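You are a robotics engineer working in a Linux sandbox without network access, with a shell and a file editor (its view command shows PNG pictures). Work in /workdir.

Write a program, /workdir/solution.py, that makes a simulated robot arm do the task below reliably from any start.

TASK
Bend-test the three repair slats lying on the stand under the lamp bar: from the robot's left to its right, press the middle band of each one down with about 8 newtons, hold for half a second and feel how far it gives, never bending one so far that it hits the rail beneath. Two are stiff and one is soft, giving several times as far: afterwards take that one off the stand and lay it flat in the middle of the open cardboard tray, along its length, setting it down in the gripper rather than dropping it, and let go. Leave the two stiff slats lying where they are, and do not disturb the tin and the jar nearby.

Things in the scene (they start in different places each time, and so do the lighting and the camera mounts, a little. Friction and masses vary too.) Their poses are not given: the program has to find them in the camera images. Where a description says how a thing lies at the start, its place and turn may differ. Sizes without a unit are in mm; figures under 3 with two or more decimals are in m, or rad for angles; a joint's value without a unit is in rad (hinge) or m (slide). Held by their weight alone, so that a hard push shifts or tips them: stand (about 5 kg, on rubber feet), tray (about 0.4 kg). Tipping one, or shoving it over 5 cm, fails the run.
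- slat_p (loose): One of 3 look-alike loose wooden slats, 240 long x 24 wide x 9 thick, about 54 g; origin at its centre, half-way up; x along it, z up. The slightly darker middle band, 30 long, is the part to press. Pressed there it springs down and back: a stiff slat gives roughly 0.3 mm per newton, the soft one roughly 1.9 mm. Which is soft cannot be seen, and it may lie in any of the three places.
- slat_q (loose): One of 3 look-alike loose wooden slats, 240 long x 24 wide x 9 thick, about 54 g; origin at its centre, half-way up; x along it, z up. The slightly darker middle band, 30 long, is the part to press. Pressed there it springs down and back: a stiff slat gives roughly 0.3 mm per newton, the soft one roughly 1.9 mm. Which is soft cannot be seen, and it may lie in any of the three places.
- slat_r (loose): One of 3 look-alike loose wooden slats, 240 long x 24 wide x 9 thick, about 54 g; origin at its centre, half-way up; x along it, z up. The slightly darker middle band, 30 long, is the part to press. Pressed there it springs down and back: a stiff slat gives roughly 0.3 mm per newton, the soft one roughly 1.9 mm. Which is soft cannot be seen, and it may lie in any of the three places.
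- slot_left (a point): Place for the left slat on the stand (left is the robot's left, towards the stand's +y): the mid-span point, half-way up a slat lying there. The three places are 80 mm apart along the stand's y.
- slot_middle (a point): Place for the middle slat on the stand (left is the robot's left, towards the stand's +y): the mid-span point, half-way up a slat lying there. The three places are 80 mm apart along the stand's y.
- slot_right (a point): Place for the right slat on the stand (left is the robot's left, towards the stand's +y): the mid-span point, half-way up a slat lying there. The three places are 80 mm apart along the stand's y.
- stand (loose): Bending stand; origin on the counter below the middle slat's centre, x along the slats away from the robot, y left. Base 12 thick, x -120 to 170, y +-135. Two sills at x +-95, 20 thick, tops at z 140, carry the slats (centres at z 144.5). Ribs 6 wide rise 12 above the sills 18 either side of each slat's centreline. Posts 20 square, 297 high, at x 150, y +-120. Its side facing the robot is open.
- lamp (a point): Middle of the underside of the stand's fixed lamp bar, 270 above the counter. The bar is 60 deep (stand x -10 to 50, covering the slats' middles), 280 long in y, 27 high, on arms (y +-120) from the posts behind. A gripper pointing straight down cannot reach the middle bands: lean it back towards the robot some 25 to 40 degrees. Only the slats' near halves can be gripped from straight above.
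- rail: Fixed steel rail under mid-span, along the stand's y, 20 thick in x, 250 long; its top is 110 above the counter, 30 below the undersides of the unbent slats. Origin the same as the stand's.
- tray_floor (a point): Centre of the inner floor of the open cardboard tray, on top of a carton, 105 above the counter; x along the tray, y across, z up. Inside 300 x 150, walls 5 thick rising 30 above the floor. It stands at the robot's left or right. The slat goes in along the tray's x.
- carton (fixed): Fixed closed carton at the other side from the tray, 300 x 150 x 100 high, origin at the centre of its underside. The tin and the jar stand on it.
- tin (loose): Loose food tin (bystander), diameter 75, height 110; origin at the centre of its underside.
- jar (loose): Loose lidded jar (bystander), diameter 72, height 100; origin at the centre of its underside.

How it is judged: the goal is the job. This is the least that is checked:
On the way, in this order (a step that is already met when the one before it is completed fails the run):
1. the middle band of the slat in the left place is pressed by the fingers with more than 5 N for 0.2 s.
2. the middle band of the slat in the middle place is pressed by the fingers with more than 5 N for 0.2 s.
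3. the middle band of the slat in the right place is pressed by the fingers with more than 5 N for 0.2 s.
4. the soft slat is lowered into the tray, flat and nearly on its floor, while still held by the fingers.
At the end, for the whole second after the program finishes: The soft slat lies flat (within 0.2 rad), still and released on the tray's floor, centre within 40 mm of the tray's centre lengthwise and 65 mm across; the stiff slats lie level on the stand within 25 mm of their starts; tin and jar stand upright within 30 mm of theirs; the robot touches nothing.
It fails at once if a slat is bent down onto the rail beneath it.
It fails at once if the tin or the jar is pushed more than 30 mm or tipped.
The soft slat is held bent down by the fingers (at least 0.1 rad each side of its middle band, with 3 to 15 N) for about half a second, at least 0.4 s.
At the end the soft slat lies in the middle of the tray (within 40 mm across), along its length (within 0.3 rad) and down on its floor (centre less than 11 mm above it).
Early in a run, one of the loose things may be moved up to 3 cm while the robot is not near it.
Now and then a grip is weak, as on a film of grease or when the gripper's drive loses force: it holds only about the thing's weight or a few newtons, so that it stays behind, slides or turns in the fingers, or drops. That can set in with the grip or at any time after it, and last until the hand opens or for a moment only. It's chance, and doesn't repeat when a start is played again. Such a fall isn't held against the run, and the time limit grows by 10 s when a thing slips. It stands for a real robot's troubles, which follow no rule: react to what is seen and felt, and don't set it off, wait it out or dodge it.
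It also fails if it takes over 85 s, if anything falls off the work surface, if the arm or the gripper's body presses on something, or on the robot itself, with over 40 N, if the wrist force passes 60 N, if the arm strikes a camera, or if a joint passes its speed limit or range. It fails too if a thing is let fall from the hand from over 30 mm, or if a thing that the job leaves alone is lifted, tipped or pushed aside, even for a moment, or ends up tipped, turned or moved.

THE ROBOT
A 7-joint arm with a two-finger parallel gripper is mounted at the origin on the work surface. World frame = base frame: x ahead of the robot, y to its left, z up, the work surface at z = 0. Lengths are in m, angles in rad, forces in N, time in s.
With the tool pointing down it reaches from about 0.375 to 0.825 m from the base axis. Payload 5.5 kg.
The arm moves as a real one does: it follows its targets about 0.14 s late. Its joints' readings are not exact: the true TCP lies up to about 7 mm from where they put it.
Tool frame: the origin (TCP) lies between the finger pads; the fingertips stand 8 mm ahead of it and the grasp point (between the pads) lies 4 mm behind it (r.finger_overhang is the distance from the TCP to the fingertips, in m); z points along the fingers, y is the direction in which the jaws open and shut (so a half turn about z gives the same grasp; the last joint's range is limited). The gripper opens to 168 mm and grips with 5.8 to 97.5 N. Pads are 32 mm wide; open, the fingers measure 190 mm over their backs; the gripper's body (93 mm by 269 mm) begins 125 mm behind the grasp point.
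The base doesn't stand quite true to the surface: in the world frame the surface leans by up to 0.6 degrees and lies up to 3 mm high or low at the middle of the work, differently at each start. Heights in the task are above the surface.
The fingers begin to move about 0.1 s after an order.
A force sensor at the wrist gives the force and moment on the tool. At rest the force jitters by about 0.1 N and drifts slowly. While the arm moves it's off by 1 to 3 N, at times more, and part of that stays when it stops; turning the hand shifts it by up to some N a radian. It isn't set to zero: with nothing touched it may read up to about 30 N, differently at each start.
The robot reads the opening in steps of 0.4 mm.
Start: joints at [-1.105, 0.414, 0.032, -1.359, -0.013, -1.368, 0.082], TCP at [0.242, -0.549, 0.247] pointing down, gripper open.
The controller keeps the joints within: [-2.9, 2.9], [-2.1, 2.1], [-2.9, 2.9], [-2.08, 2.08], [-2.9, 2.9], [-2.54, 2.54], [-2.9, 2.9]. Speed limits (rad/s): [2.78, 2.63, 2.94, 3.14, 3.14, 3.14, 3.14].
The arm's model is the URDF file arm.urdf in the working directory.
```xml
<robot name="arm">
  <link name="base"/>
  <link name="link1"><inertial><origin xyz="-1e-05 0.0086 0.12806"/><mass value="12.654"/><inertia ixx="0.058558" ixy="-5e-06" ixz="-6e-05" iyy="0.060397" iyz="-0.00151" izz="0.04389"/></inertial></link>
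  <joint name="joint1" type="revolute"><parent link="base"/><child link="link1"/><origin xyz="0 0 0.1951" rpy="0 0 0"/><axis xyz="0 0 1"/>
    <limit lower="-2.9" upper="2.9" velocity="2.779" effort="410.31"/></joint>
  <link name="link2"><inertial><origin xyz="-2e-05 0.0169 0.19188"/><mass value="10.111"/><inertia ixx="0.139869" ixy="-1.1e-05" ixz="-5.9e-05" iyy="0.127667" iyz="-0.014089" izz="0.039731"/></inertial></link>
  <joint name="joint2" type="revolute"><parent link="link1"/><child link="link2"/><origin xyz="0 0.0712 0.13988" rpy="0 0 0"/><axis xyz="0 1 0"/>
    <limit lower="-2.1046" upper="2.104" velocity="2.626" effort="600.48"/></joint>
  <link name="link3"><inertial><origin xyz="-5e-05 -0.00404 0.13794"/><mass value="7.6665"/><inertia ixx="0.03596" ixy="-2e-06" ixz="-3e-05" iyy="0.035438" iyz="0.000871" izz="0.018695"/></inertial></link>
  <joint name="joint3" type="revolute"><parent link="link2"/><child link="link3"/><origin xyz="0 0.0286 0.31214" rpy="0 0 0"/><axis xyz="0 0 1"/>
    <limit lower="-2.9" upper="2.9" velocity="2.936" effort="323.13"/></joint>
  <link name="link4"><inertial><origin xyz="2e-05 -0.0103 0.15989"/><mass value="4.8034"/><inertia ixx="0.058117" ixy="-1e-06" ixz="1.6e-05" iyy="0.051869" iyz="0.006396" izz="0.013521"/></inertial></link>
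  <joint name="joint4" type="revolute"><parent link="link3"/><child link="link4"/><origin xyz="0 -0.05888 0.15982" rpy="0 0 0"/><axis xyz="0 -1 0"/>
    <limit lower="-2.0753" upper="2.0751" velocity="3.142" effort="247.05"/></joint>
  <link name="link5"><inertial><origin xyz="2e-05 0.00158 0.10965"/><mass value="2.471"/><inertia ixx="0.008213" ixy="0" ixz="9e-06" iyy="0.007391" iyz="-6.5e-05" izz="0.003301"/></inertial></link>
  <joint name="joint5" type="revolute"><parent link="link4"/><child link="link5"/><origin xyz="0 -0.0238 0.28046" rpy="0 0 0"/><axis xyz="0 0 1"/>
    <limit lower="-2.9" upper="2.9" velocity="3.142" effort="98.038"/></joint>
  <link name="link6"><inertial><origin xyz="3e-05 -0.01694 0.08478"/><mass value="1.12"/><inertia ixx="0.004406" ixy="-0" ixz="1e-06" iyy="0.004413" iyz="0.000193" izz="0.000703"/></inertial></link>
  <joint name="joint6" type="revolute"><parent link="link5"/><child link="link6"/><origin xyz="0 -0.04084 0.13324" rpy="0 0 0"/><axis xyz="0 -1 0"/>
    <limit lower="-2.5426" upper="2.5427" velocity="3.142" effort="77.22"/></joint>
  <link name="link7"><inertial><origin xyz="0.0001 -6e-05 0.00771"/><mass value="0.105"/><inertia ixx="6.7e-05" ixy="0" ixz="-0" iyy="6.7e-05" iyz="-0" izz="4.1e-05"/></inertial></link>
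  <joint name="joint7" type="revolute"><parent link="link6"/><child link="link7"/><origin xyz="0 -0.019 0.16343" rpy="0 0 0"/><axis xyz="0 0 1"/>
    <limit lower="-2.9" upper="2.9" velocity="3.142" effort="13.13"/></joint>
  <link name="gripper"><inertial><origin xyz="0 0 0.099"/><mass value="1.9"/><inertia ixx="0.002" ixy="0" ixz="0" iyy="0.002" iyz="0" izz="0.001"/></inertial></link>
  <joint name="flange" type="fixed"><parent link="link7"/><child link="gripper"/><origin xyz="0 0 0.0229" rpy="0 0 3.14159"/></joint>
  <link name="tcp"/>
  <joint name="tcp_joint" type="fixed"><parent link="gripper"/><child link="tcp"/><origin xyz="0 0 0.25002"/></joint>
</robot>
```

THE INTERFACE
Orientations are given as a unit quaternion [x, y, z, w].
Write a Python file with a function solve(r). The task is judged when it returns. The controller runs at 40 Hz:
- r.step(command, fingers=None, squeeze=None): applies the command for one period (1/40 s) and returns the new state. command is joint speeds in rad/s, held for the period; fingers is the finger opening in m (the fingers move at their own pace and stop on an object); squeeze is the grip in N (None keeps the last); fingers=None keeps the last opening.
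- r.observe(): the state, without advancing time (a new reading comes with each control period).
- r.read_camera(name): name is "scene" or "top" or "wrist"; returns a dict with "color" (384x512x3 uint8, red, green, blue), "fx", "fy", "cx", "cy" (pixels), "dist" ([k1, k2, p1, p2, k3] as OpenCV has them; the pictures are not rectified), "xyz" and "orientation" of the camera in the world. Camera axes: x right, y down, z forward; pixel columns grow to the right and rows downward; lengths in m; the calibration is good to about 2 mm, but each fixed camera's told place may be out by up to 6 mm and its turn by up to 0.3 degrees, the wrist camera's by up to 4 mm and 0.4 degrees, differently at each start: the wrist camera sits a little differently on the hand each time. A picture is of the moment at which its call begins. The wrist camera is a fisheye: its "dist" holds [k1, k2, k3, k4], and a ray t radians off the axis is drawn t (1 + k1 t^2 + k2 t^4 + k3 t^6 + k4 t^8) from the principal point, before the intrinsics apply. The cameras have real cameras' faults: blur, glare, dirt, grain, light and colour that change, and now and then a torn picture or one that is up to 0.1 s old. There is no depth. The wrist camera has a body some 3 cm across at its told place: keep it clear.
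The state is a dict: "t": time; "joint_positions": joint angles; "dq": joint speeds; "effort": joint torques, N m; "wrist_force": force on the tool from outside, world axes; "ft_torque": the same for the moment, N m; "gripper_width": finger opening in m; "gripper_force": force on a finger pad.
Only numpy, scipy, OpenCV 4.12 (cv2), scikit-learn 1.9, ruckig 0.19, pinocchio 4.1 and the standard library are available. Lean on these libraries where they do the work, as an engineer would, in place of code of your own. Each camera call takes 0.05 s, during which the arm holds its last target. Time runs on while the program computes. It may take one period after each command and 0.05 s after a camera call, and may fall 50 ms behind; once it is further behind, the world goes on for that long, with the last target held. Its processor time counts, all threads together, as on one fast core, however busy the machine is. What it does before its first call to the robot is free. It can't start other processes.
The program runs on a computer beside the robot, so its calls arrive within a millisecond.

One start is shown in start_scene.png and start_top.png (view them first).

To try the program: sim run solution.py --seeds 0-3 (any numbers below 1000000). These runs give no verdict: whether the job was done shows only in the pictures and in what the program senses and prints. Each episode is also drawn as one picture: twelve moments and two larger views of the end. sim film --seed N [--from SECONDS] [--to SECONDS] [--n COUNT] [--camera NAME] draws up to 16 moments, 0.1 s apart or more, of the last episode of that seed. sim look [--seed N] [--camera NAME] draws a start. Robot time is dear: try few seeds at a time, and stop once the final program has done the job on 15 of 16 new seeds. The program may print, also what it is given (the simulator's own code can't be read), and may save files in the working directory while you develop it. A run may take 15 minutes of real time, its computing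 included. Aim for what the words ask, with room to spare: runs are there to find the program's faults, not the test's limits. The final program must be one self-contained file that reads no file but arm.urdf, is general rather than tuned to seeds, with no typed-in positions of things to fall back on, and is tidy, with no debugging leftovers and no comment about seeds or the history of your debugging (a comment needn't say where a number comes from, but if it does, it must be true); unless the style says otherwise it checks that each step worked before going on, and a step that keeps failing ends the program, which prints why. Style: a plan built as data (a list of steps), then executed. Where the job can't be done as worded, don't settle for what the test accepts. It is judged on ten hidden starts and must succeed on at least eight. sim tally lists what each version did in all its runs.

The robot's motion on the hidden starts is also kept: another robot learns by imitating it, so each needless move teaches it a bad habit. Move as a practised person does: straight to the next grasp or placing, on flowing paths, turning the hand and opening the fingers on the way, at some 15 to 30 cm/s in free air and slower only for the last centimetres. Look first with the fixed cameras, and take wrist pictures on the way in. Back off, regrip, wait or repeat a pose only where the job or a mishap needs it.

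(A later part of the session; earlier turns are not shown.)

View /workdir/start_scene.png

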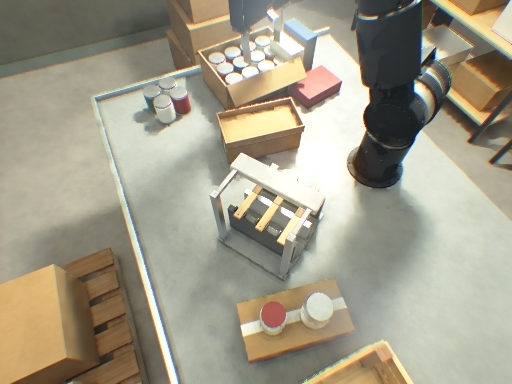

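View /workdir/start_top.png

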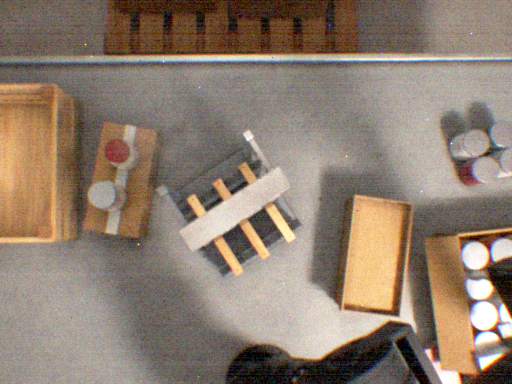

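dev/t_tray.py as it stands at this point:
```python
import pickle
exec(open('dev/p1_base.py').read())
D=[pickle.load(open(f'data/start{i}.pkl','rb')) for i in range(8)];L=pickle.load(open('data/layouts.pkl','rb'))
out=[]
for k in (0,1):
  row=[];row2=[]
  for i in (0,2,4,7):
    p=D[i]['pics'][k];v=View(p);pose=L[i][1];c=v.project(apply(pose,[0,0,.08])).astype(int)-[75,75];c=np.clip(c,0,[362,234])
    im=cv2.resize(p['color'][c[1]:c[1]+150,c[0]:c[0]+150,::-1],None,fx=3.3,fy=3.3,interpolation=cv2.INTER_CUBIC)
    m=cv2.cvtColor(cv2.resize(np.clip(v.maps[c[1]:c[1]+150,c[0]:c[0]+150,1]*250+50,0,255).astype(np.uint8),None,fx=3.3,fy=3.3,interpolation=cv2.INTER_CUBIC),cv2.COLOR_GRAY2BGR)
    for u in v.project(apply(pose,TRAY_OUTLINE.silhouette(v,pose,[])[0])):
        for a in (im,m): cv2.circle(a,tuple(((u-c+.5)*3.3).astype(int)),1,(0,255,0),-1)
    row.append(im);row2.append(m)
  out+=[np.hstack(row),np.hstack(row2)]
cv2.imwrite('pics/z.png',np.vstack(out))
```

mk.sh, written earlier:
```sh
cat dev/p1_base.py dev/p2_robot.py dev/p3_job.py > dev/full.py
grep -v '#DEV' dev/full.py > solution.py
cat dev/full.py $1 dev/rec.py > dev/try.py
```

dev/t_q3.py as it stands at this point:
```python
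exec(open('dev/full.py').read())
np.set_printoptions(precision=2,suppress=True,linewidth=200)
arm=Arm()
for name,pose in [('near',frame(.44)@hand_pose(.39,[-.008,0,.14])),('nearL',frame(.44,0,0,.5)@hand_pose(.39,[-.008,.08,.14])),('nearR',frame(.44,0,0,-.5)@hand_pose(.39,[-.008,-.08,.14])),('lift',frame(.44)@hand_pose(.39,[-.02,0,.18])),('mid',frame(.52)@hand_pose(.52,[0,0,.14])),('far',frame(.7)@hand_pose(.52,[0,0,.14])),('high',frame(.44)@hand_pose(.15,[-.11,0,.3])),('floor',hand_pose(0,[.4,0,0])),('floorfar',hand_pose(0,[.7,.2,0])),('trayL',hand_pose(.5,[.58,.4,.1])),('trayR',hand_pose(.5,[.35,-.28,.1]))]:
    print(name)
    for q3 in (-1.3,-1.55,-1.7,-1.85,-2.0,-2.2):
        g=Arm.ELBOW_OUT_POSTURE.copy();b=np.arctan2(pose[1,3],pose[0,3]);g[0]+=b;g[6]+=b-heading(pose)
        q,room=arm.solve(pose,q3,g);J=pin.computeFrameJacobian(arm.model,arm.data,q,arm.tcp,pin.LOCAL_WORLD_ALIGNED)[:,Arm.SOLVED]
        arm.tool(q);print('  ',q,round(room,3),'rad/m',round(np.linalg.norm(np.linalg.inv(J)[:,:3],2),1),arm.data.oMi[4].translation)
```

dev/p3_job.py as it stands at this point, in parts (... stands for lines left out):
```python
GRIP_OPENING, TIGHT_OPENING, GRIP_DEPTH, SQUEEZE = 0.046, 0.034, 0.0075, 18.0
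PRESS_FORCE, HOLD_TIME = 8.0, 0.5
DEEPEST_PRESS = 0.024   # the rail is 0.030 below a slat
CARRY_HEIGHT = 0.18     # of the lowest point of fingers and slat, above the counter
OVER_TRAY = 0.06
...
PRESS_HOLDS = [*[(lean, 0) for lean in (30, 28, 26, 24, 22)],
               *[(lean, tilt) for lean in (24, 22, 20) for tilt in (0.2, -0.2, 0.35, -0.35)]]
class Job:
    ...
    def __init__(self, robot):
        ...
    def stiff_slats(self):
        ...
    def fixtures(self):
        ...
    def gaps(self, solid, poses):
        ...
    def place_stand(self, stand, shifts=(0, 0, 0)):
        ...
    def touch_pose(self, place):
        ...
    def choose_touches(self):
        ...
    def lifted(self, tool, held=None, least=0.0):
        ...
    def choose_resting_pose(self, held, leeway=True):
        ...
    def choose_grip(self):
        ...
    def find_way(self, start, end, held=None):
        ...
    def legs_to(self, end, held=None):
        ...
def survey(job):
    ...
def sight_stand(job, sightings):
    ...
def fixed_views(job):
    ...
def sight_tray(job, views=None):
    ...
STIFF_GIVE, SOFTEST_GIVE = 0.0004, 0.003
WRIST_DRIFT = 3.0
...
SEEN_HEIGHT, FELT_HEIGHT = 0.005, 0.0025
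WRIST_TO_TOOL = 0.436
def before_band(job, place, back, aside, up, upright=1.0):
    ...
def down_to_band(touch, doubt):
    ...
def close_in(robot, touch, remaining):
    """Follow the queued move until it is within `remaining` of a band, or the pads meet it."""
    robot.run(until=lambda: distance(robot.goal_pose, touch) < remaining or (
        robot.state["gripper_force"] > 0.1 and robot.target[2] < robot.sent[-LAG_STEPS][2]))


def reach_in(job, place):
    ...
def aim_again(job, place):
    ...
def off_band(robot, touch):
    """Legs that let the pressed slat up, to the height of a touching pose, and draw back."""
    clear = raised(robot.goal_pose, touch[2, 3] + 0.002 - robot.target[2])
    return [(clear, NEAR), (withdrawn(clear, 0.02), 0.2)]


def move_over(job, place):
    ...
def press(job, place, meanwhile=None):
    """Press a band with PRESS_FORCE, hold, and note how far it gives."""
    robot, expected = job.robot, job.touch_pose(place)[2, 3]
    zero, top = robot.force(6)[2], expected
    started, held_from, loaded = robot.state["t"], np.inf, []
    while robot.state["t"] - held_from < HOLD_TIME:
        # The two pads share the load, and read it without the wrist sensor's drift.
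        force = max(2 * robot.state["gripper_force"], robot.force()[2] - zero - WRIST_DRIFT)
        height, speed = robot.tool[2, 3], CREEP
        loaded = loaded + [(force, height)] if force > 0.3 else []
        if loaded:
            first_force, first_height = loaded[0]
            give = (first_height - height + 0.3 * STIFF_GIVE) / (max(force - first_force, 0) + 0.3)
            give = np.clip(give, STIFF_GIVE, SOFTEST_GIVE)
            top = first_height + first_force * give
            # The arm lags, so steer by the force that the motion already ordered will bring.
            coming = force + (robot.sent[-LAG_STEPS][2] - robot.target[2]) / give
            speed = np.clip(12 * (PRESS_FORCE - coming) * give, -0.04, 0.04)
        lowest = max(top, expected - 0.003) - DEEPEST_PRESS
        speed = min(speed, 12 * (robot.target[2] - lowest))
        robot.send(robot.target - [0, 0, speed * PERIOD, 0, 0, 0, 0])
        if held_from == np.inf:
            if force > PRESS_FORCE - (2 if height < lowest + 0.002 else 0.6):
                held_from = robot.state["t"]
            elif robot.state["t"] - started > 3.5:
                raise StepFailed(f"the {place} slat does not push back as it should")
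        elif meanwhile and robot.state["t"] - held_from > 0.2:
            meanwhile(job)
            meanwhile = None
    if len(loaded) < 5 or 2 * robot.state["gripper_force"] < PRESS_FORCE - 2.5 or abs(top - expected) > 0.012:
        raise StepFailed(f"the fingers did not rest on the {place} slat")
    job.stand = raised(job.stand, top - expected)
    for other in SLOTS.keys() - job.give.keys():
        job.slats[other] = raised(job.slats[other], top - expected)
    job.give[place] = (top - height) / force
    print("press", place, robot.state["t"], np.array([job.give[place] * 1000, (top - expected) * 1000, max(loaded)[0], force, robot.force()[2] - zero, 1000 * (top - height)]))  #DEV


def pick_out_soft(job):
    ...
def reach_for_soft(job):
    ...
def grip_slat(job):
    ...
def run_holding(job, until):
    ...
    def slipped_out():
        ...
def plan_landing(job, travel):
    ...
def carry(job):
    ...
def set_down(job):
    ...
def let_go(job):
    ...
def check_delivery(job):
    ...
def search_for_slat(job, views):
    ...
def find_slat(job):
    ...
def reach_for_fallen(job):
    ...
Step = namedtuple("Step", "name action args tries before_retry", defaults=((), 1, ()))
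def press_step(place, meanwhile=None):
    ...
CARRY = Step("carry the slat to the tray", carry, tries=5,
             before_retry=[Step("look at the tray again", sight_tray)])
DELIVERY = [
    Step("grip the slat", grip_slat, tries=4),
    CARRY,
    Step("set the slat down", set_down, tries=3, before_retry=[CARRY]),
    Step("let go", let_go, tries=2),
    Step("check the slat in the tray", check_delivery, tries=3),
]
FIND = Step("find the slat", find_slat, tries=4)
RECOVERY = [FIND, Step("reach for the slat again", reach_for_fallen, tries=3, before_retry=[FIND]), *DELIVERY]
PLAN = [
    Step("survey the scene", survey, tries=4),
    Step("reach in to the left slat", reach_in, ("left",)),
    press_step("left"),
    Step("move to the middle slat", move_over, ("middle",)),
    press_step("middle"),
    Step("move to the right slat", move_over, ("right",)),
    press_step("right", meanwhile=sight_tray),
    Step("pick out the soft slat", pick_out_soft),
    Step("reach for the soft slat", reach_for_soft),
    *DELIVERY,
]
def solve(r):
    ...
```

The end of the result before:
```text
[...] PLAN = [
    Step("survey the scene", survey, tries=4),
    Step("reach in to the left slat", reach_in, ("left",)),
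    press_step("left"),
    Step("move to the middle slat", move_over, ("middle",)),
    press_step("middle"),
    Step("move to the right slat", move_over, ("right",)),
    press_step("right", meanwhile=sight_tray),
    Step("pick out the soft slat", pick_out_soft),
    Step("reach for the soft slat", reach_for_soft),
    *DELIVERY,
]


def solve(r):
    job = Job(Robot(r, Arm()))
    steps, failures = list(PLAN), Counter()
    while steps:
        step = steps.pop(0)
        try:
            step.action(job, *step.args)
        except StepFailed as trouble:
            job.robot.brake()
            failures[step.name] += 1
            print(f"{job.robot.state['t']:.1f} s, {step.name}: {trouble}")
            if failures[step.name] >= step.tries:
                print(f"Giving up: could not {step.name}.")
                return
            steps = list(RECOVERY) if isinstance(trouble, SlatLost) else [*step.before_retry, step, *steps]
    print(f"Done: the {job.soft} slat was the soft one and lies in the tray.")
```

```bash
cd /workdir && sed -n 266,282p dev/p3_job.py; sh dev/mk.sh && sim run dev/try.py --seeds 35-37; sim tally
```

```text
        sure = sight_stand(job, sightings)
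        if len(sightings) < fewest:
            break
        robot.redirect(touch, job.touch_pose(place))
        touch = job.touch_pose(place)
    if sure:
        close_in(robot, touch, SEEN_HEIGHT)
    else:
        aim_again(job, place)


def aim_again(job, place):
    """Draw back in front of the lamp, look from rest, and come down to a band afresh."""
    robot, sightings = job.robot, []
    robot.brake()
    rise = max(job.touch_pose(place)[2, 3] + 0.005 - robot.target[2], 0.001)
    robot.plan([(raised(robot.goal_pose, rise), NEAR), (before_band(job, place, 0.07, -0.02, 0.08, 1.4), 0.2)])
seed 35: ran (19.4 s, 0.15 s of it while the program computed)
  peaks (forces smoothed over 0.04 s; joint_speed as a share of its limit): {'wrist_N': 12.02, 'joint_speed': 0.42}
  printed:
    survey [0.767 0.41  0.838] [ 0.473 -0.063] [ 0.348 -0.323] [0.581 0.335]
    pads [-2.624  1.597 -0.695] 0.6979166666666666
       shifts [-2.629  3.28   4.201]
    stand 2.775 0.52 170 [-0.467  2.303 -1.056] 0.014
       shifts [0.037 2.591 4.66 ]
    stand 3.175 0.67 120 [ 2.379  0.776 -2.361] -0.006
       shifts [  nan   nan 4.476]
    stand 3.525 0.68 81 [ 2.047  0.589 -1.788] -0.005
    press left 5.25 [0.452 0.48  8.151 8.148 9.215 3.686]
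    press middle 7.85 [ 2.784 -0.59   8.008  8.008  7.841 22.297]
    tray 8.1 0.65 75 [12.294 -3.336  0.   ] -0.001
    8.4 s, press the right slat: the fingers did not rest on the right slat
       shifts [-0.097 -1.166  5.79 ]
    stand 9.95 0.63 126 [-0.8   -0.517 -1.795] -0.009
       shifts [-0.197 -1.868  5.232]
    stand 9.95 0.63 139 [ 0.186 -0.009 -0.714] 0.001
    tray 11.925 0.78 23 [-8.582 -3.616  0.   ] 0.019
    press right 12.225 [0.463 1.597 8.197 8.19  8.96  3.796]
    give in mm/N: left 0.45, middle 2.78, right 0.46
    grip 13.675 0.023751 18.000745475292206
    tray 15.2 0.89 37 [ -1.962 -13.595   0.   ] 0.026
    down 17.075 -2.5587242013477423
    check 0.5 66 [ -1.569   0.221 106.937] 0.011
    Done: the middle slat was the soft one and lies in the tray.
    data/run_473_19346.pkl [24.  0.] [ 0.473 -0.06  -0.002] 0.2918035304855735
seed 36: ran (20.21 s, 0.16 s of it while the program computed)
  peaks (forces smoothed over 0.04 s; joint_speed as a share of its limit): {'wrist_N': 8.72, 'joint_speed': 0.58}
  printed:
    survey [0.763 0.857 0.838] [ 0.545 -0.075] [0.571 0.383] [ 0.431 -0.328]
    pads [1.242 1.428 0.844] 0.8541666666666666
       shifts [ 2.198 -3.178  2.033]
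    stand 2.8083 0.87 153 [1.176 5.128 2.04 ] 0.008
       shifts [ 1.425 -3.155  1.385]
    stand 3.2083 0.82 110 [ 0.205  0.28  -0.066] 0.001
       shifts [  nan   nan 1.083]
    stand 3.5583 0.83 76 [ 0.652 -0.578 -1.381] 0.001
    press left 5.8583 [ 2.68  -1.333  7.968  7.968  7.973 21.353]
    6.4 s, press the middle slat: the fingers did not rest on the middle slat
       shifts [-6.415 -3.917  0.024]
    stand 7.9833 0.81 124 [ 1.584 -1.19  -2.98 ] 0.0
       shifts [-6.552 -4.001 -0.758]
    stand 7.9833 0.84 126 [ 0.376 -0.039 -0.708] 0.0
    press middle 10.1833 [0.458 3.997 8.354 8.349 9.305 3.821]
    tray 12.0333 0.79 156 [  6.209 -22.328   0.   ] -0.002
    press right 12.3333 [0.458 0.346 8.082 8.082 7.877 3.701]
    give in mm/N: left 2.68, middle 0.46, right 0.46
    grip 14.2083 0.023751 17.99921214580536
    tray 16.0833 0.69 35 [-6.694  1.06   0.   ] 0.01
    down 17.8833 -3.754000468883176
    check 0.52 61 [  7.367  -1.623 105.396] -0.008
    Done: the left slat was the soft one and lies in the tray.
    data/run_550_19347.pkl [30.037 -0.046] [ 0.55  -0.073  0.   ] -0.41565555699727336
seed 37: ran (8.87 s, 0.15 s of it while the program computed)
  peaks (forces smoothed over 0.04 s; joint_speed as a share of its limit): {'wrist_N': 7.97, 'joint_speed': 0.5}
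  printed:
    survey [0.744 0.551 0.878] [0.484 0.098] [0.494 0.364] [ 0.441 -0.24 ]
    pads [-0.29  -1.847  0.638] 0.8125
       shifts [-0.251 -2.418 -1.528]
    stand 3.175 0.87 150 [-4.082 -1.832  2.581] 0.008
       shifts [ 0.096 -1.833 -0.83 ]
    stand 3.575 0.91 111 [-0.039  1.727  0.2  ] -0.001
       shifts [   nan    nan -1.263]
    stand 3.95 0.94 77 [-0.054  1.6   -0.963] 0.0
    press left 6.5 [ 2.712 -6.565  7.581  7.51   7.971 20.369]
    press middle 7.025 [  1.346 -10.511   7.75    7.75    0.327  10.429]
    tray 7.25 0.65 117 [-23.742 -22.013   0.   ] -0.003
    press right 7.55 [ 1.556  1.282  7.899  7.806  0.095 12.148]
    give in mm/N: left 2.71, middle 1.35, right 1.56
    7.6 s, pick out the soft slat: no slat is clearly softer than the others
    Giving up: could not pick out the soft slat.
    data/run_480_19336.pkl [28.  0.] [ 0.48   0.098 -0.013] 0.15820923440903834
seed 35 drawn, picture: /workdir/pics/film_19_35.png
seed 36 drawn, picture: /workdir/pics/film_19_36.png
seed 37 drawn, picture: /workdir/pics/film_19_37.png
3 run
version 1, dev/capture.py: 8 runs, on seeds 0-7; peak wrist force 0 N, highest fall 0 mm, largest shift of a thing to be left alone 0 mm
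version 2, dev/pose.py: 1 runs, on seeds 1; peak wrist force 2 N, highest fall 0 mm, largest shift of a thing to be left alone 0 mm
version 3, dev/try.py: 2 runs, on seeds 2-3; peak wrist force 48 N, highest fall 0 mm, largest shift of a thing to be left alone 4 mm
version 4, dev/try.py: 4 runs, on seeds 3-6; peak wrist force 11 N, highest fall 1 mm, largest shift of a thing to be left alone 4 mm
version 5, dev/try.py: 1 runs, on seeds 35; peak wrist force 9 N, highest fall 0 mm, largest shift of a thing to be left alone 3 mm
version 6, dev/try.py: 3 runs, on seeds 35-37; peak wrist force 12 N, highest fall 0 mm, largest shift of a thing to be left alone 6 mm
The program as it stands hasn't run.
```

```bash
cd /workdir && python3 dev/plot.py 3 9 data/run_480_19336.pkl data/run_550_19347.pkl
```

View /workdir/pics/z.png

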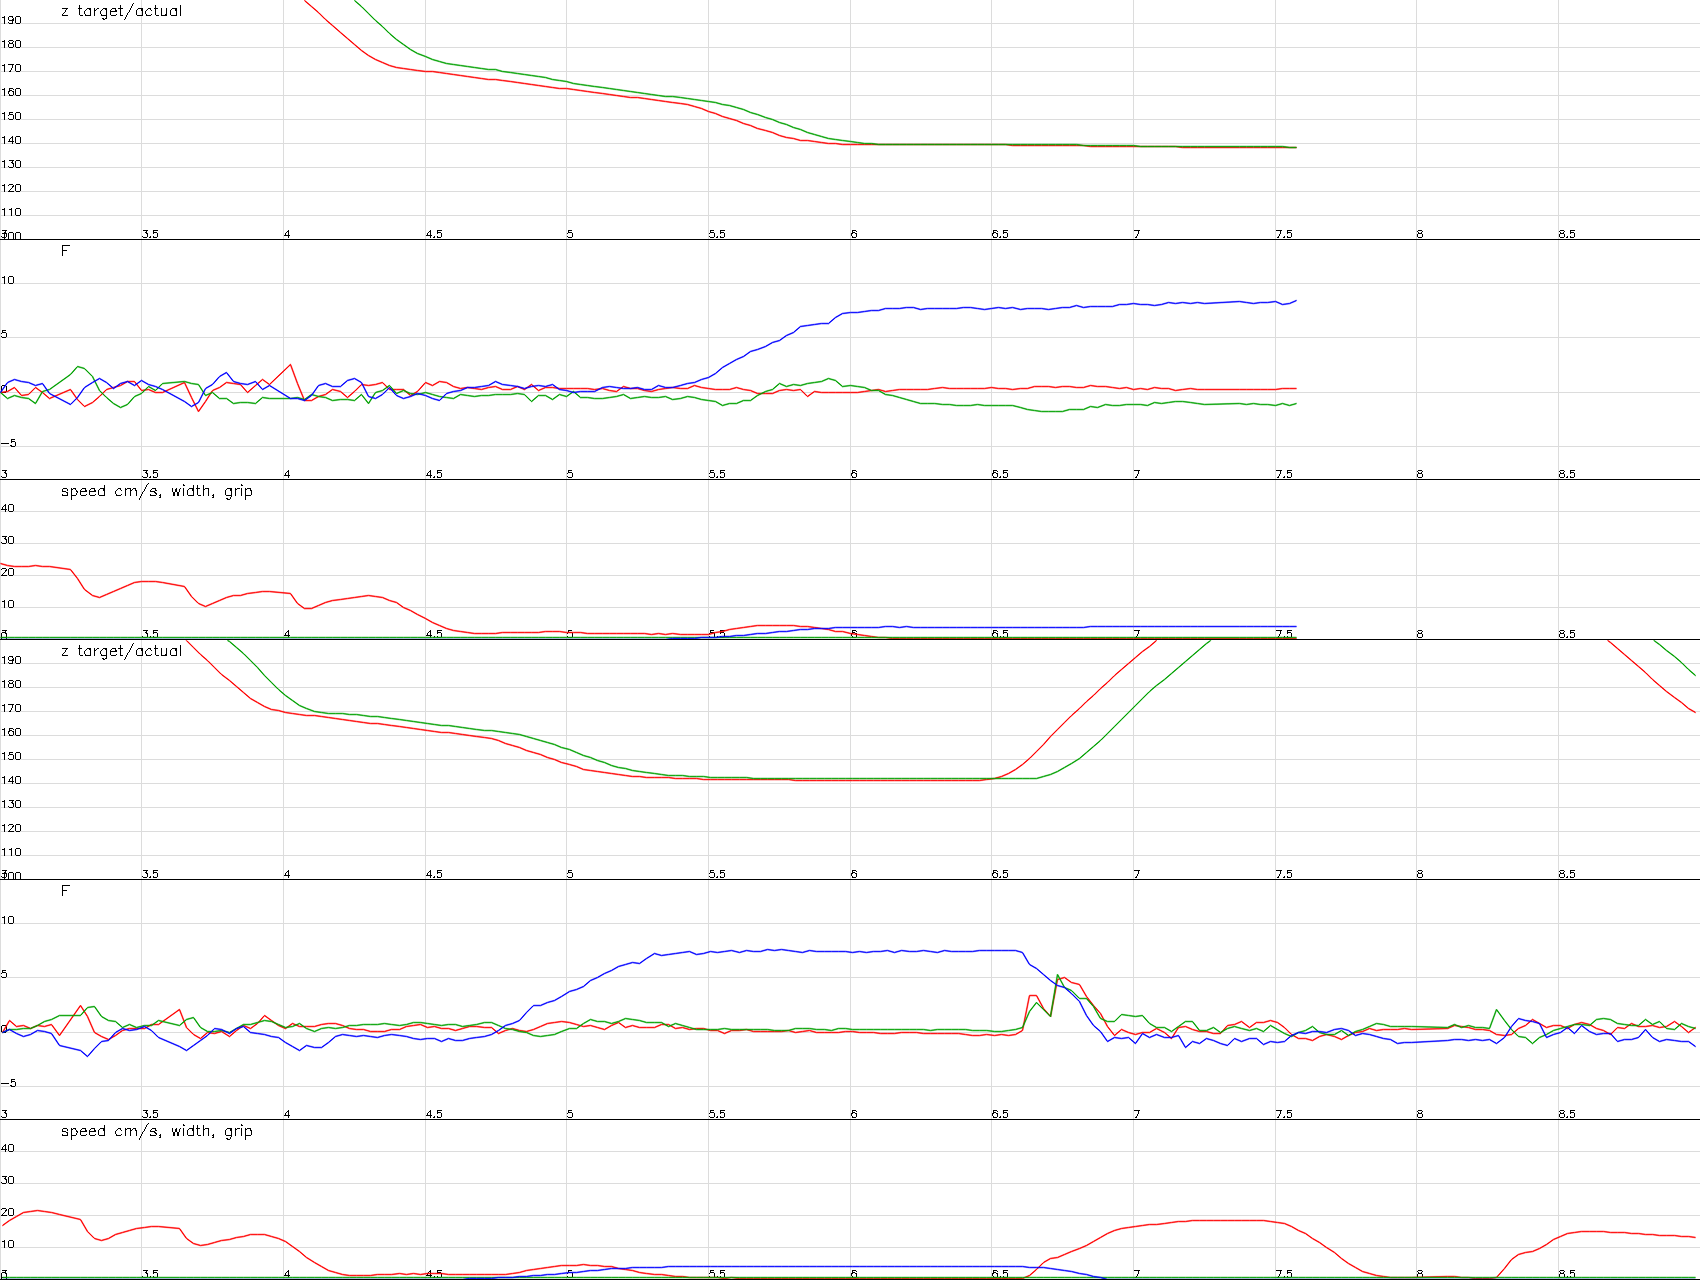

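```bash
cd /workdir && cat > /tmp/a.py <<'E'
import pickle,sys
exec(open('dev/full.py').read())
np.set_printoptions(precision=2,suppress=True)
arm=Arm()
for fn in ['data/run_473_19346.pkl','data/run_480_19336.pkl','data/run_550_19347.pkl']:
    d=pickle.load(open(fn,'rb'))
    for p in d['pics']:
        if p['name']=='wrist':
            T=arm.tool(np.array(p['state']['joint_positions']))
            print(p['state']['t'],apply(inverse(T),p['xyz'])*1000, None if p['stand'] is None else p['stand'][:3,3]*1000)
E
python3 /tmp/a.py
```

```text
0.0 [  67.04  -24.52 -229.02] [472.61 -63.29   2.5 ]
2.775 [  67.04  -24.51 -229.01] [472.61 -63.29   2.5 ]
3.175 [  67.03  -24.51 -229.01] [471.5  -61.22   1.45]
3.525 [  67.04  -24.5  -229.02] [472.52 -60.49   0.27]
9.95 [  67.04  -24.51 -229.01] [473.54 -59.76  -1.02]
9.95 [  67.12  -24.5  -229.16] [472.92 -60.49  -2.82]
15.2 [  67.04  -24.51 -229.03] [473.02 -60.47  -1.58]
18.05 [  67.11  -24.55 -228.89] [473.02 -60.47  -1.58]
0.0 [  67.04  -24.51 -229.  ] [484.34  98.39   0.29]
3.175 [  67.05  -24.51 -229.01] [484.34  98.39   0.29]
3.575 [  67.03  -24.5  -229.01] [480.58  95.97   2.87]
3.95 [  67.05  -24.52 -229.03] [480.42  96.82   2.97]
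0.0 [  67.04  -24.51 -229.01] [545.02 -75.16  -1.24]
2.8083 [  67.04  -24.49 -229.04] [545.02 -75.16  -1.24]
3.2083 [  67.05  -24.51 -229.04] [548.21 -70.98   0.8 ]
3.5583 [  67.04  -24.5  -229.03] [548.36 -70.89   0.77]
7.9833 [  67.04  -24.52 -229.01] [548.51 -70.98  -0.6 ]
7.9833 [  67.11  -24.46 -229.29] [549.48 -72.7   -3.58]
16.0833 [  67.04  -24.52 -229.02] [549.64 -72.8    0.41]
18.8583 [  67.02  -24.52 -229.01] [549.64 -72.8    0.41]
```

```bash
cd /workdir && python3 - <<'E'
s=open('dev/p3_job.py').read()
s=s.replace('''    robot.run(until=lambda: distance(robot.goal_pose, touch) < remaining or (
        robot.state["gripper_force"] > 0.1 and robot.target[2] < robot.sent[-LAG_STEPS][2]))
''','''    def arrived():
        pads_loaded = robot.state["gripper_force"] > 0.1
        return distance(robot.goal_pose, touch) < (max(remaining, 0.03) if pads_loaded else remaining)

    robot.run(until=arrived)
''')
s=s.replace('''    rise = max(job.touch_pose(place)[2, 3] + 0.005 - robot.target[2], 0.001)
    robot.plan([(raised(robot.goal_pose, rise), NEAR), (before_band(job, place, 0.07, -0.02, 0.08, 1.4), 0.2)])
''','''    legs = off_band(robot, job.touch_pose(place)) if distance(robot.goal_pose, job.touch_pose(place)) < 0.04 else []
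    robot.plan([*legs, (before_band(job, place, 0.07, -0.02, 0.08, 1.4), 0.2)])
''')
s=s.replace("clear = raised(robot.goal_pose, touch[2, 3] + 0.002 - robot.target[2])","clear = raised(robot.goal_pose, max(touch[2, 3] + 0.002 - robot.target[2], 0.002))")
s=s.replace("max(top, expected - 0.003)","max(top, expected - SEEN_HEIGHT)")
open('dev/p3_job.py','w').write(s)
E
sh dev/mk.sh && sim run dev/try.py --seeds 36-37
```

```text
seed 36: ran (17.9 s, 0.15 s of it while the program computed)
  peaks (forces smoothed over 0.04 s; joint_speed as a share of its limit): {'wrist_N': 10.5, 'joint_speed': 0.58}
  printed:
    survey [0.763 0.857 0.838] [ 0.545 -0.075] [0.571 0.383] [ 0.431 -0.328]
    pads [1.168 1.335 0.872] 0.8020833333333334
       shifts [ 1.436 -2.69   1.003]
    stand 2.8 0.9 155 [1.722 5.118 1.492] 0.009
       shifts [ 1.482 -3.177  1.537]
    stand 3.2 0.82 111 [-0.121  0.116  0.144] 0.0
       shifts [  nan   nan 0.714]
    stand 3.55 0.82 76 [-0.134 -0.291 -0.732] 0.001
    press left 5.8 [ 2.673 -0.832  7.985  7.985  8.158 21.341]
    press middle 8.225 [0.455 0.611 7.974 7.974 7.551 3.625]
    tray 10.1 0.78 156 [  4.919 -20.665   0.   ] -0.001
    press right 10.375 [0.459 0.398 8.111 8.11  7.543 3.723]
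    give in mm/N: left 2.67, middle 0.45, right 0.46
    grip 12.25 0.023374 18.02760492602829
    tray 14.1 0.74 35 [2.458 0.388 0.   ] -0.002
    down 15.55 -1.1402237377310525
    check 0.52 61 [  7.161  -0.61  107.963] 0.007
    Done: the left slat was the soft one and lies in the tray.
    data/run_549_19400.pkl [30.035 -0.025] [ 0.549 -0.071  0.   ] -0.4169970813576921
seed 37: ran (18.31 s, 0.16 s of it while the program computed)
  peaks (forces smoothed over 0.04 s; joint_speed as a share of its limit): {'wrist_N': 9.41, 'joint_speed': 0.5}
  printed:
    survey [0.744 0.551 0.878] [0.484 0.098] [0.494 0.364] [ 0.441 -0.24 ]
    pads [-0.549 -1.845  0.537] 0.78125
       shifts [-0.912 -2.517 -1.627]
    stand 3.1833 0.92 150 [-3.635 -2.114  1.839] 0.008
       shifts [-0.096 -2.053 -0.901]
    stand 3.5833 0.92 112 [-0.105  1.98   0.565] -0.001
       shifts [   nan    nan -1.258]
    stand 3.9583 0.92 77 [-0.066  1.828 -0.592] 0.001
    press left 6.5333 [ 2.719 -5.835  7.994  7.938  8.386 21.581]
    press middle 8.7833 [0.456 0.784 8.135 8.134 7.43  3.707]
    tray 10.6083 0.59 135 [-23.111 -37.418   0.   ] -0.019
    press right 10.8833 [0.454 0.598 9.099 9.095 8.414 4.133]
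    give in mm/N: left 2.72, middle 0.46, right 0.45
    grip 12.7583 0.023374 18.02177131175995
    tray 13.9333 0.81 37 [-4.655 23.825  0.   ] 0.011
    down 15.9583 -3.296040320728319
    check 0.56 70 [ -4.1    -1.401 106.204] -0.006
    Done: the left slat was the soft one and lies in the tray.
    data/run_481_19400.pkl [28.026  0.005] [ 0.481  0.098 -0.002] 0.15851331341057562
seed 36 drawn, picture: /workdir/pics/film_21_36.png
seed 37 drawn, picture: /workdir/pics/film_21_37.png
2 run
```

```bash
cd /workdir && python3 dev/plot.py 3.5 18.3 data/run_549_19400.pkl data/run_481_19400.pkl
```

View /workdir/pics/z.png

View /workdir/pics/film_21_37.png

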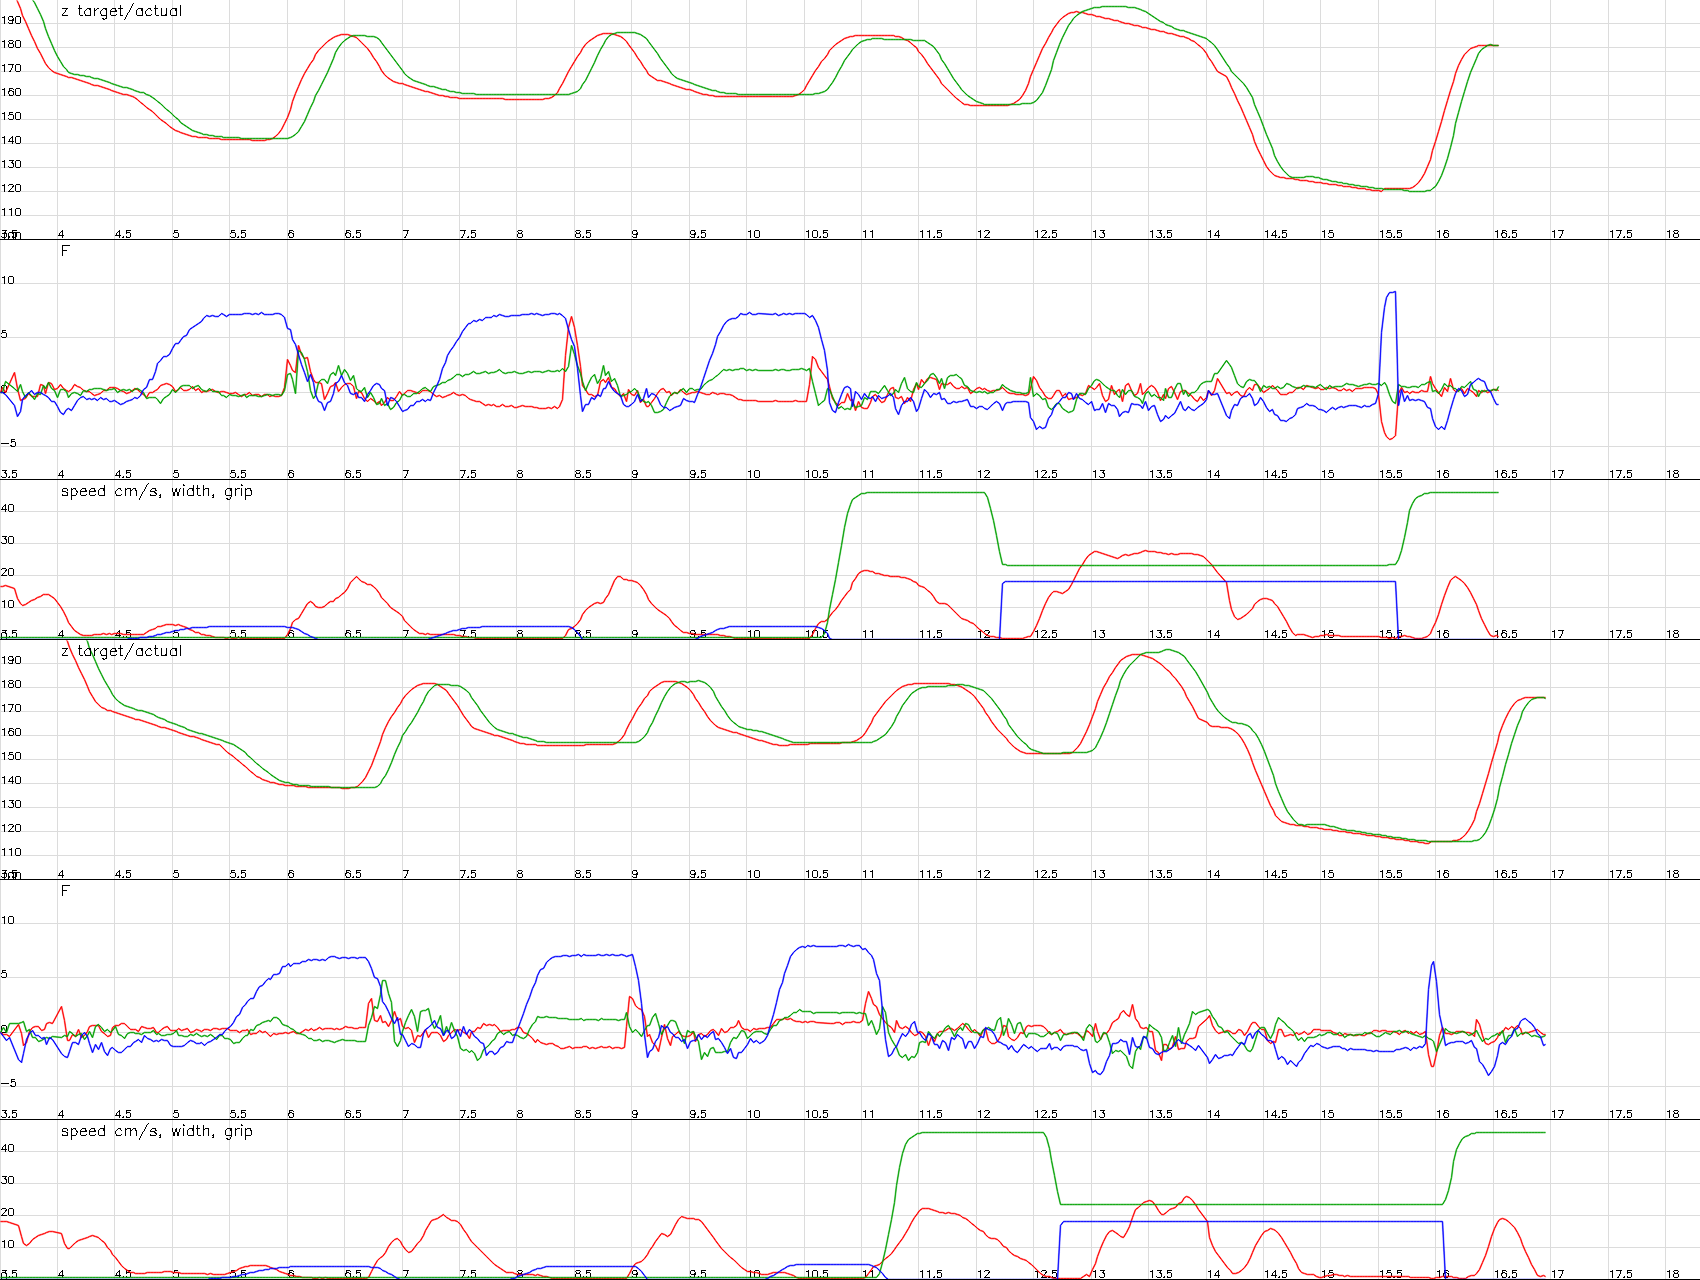

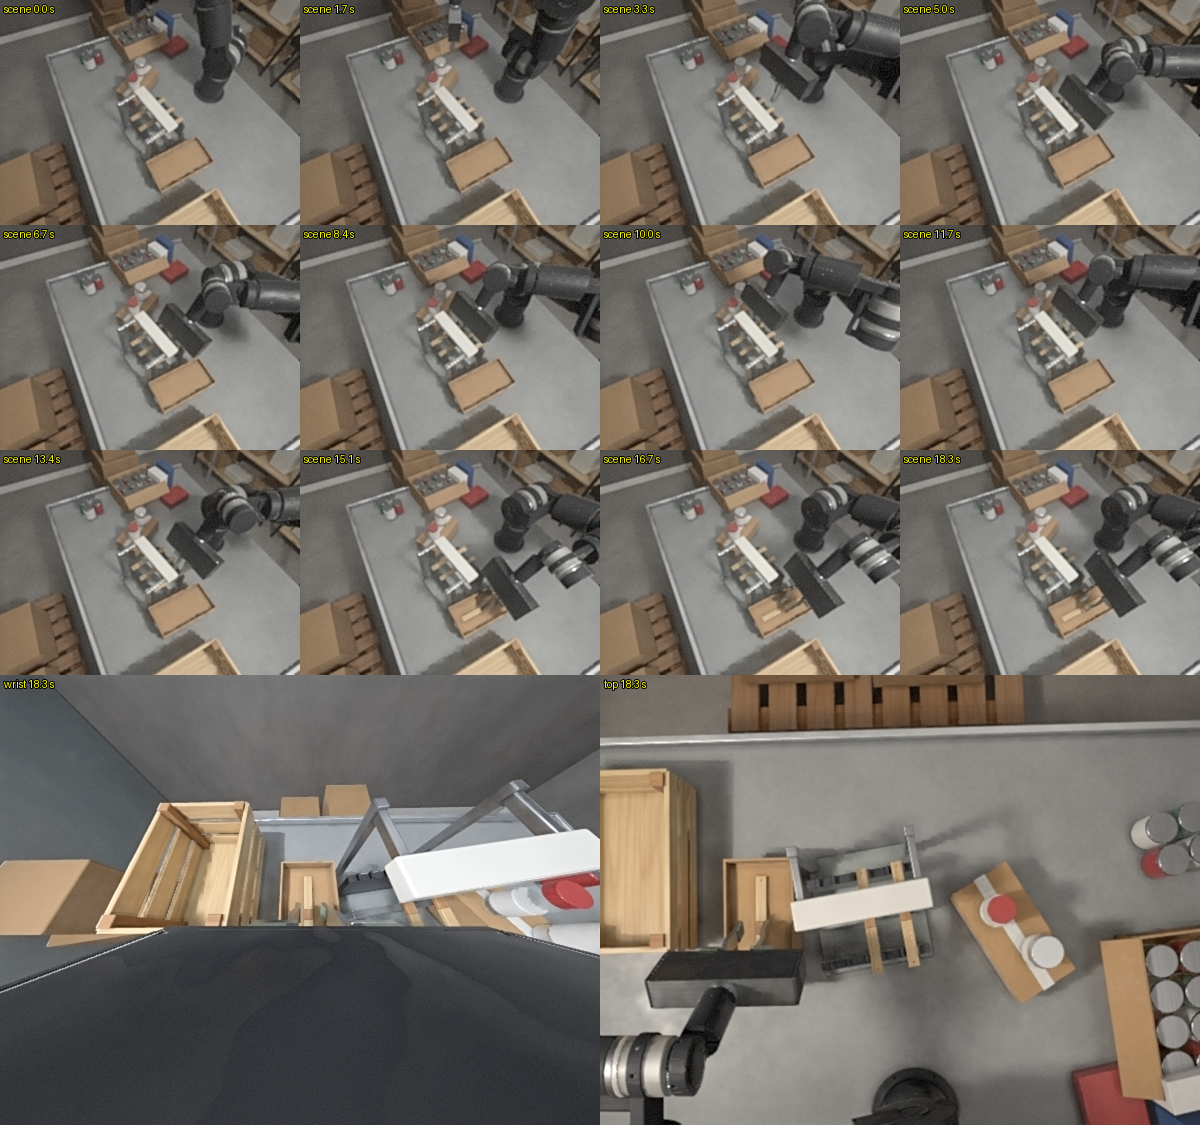

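```bash
cd /workdir && cat > dev/t_tray.py <<'E'
import pickle,sys
exec(open('dev/full.py').read())
np.set_printoptions(precision=2,suppress=True)
arm=Arm()
def mkview(p):
    s=arm.solids(np.array(p['state']['joint_positions']),p['state']['gripper_width'])
    if p['name']!='wrist': return View(p,robot=s)
    v=View(p,fisheye=True,robot=s[:2]); v.eye-=s[0][1][:3,:3]@p['err']; return v
def draw(p,v,outline,pose,bl,col):
    pt,n,c=outline.silhouette(v,pose,bl)
    im=p.setdefault('im',cv2.resize(p['color'][...,::-1],None,fx=2,fy=2,interpolation=cv2.INTER_CUBIC))
    for x in v.project(apply(pose,pt)): cv2.circle(im,(int(x[0]*2+.5),int(x[1]*2+.5)),1,col,-1)
    return im
if __name__=='__main__':
  rows=[]
  for fn in sys.argv[1:]:
    d=pickle.load(open(fn,'rb')); J=d['job']; row=[]
    ps=[p for p in d['pics'] if p['state']['t']>5 and p['name']!='wrist'][:2]
    nxt=[p for p in d['pics'] if p['name']=='wrist' and p['state']['t']>ps[0]['state']['t']][0]
    for p in ps:
        v=mkview(p); bl=[(LAMP,J['stand']),(BED,J['stand'])]
        draw(p,v,TRAY_OUTLINE,nxt['tray'],bl,(0,0,255)); im=draw(p,v,TRAY_OUTLINE,J['tray'],bl,(0,255,0))
        c=(v.project(apply(J['tray'],[0,0,.1]))*2).astype(int).clip(200,[1024-200,768-200]); row.append(im[c[1]-200:c[1]+200,c[0]-200:c[0]+200])
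        row.append(cv2.cvtColor(cv2.resize((v.maps[...,BROWN]*250+60).clip(0,255).astype(np.uint8),None,fx=2,fy=2),8)[c[1]-200:c[1]+200,c[0]-200:c[0]+200])
    rows.append(np.hstack(row))
  cv2.imwrite('pics/t.png',np.vstack(rows))
E
python3 dev/t_tray.py data/run_473_19346.pkl data/run_481_19400.pkl
```

View /workdir/pics/t.png

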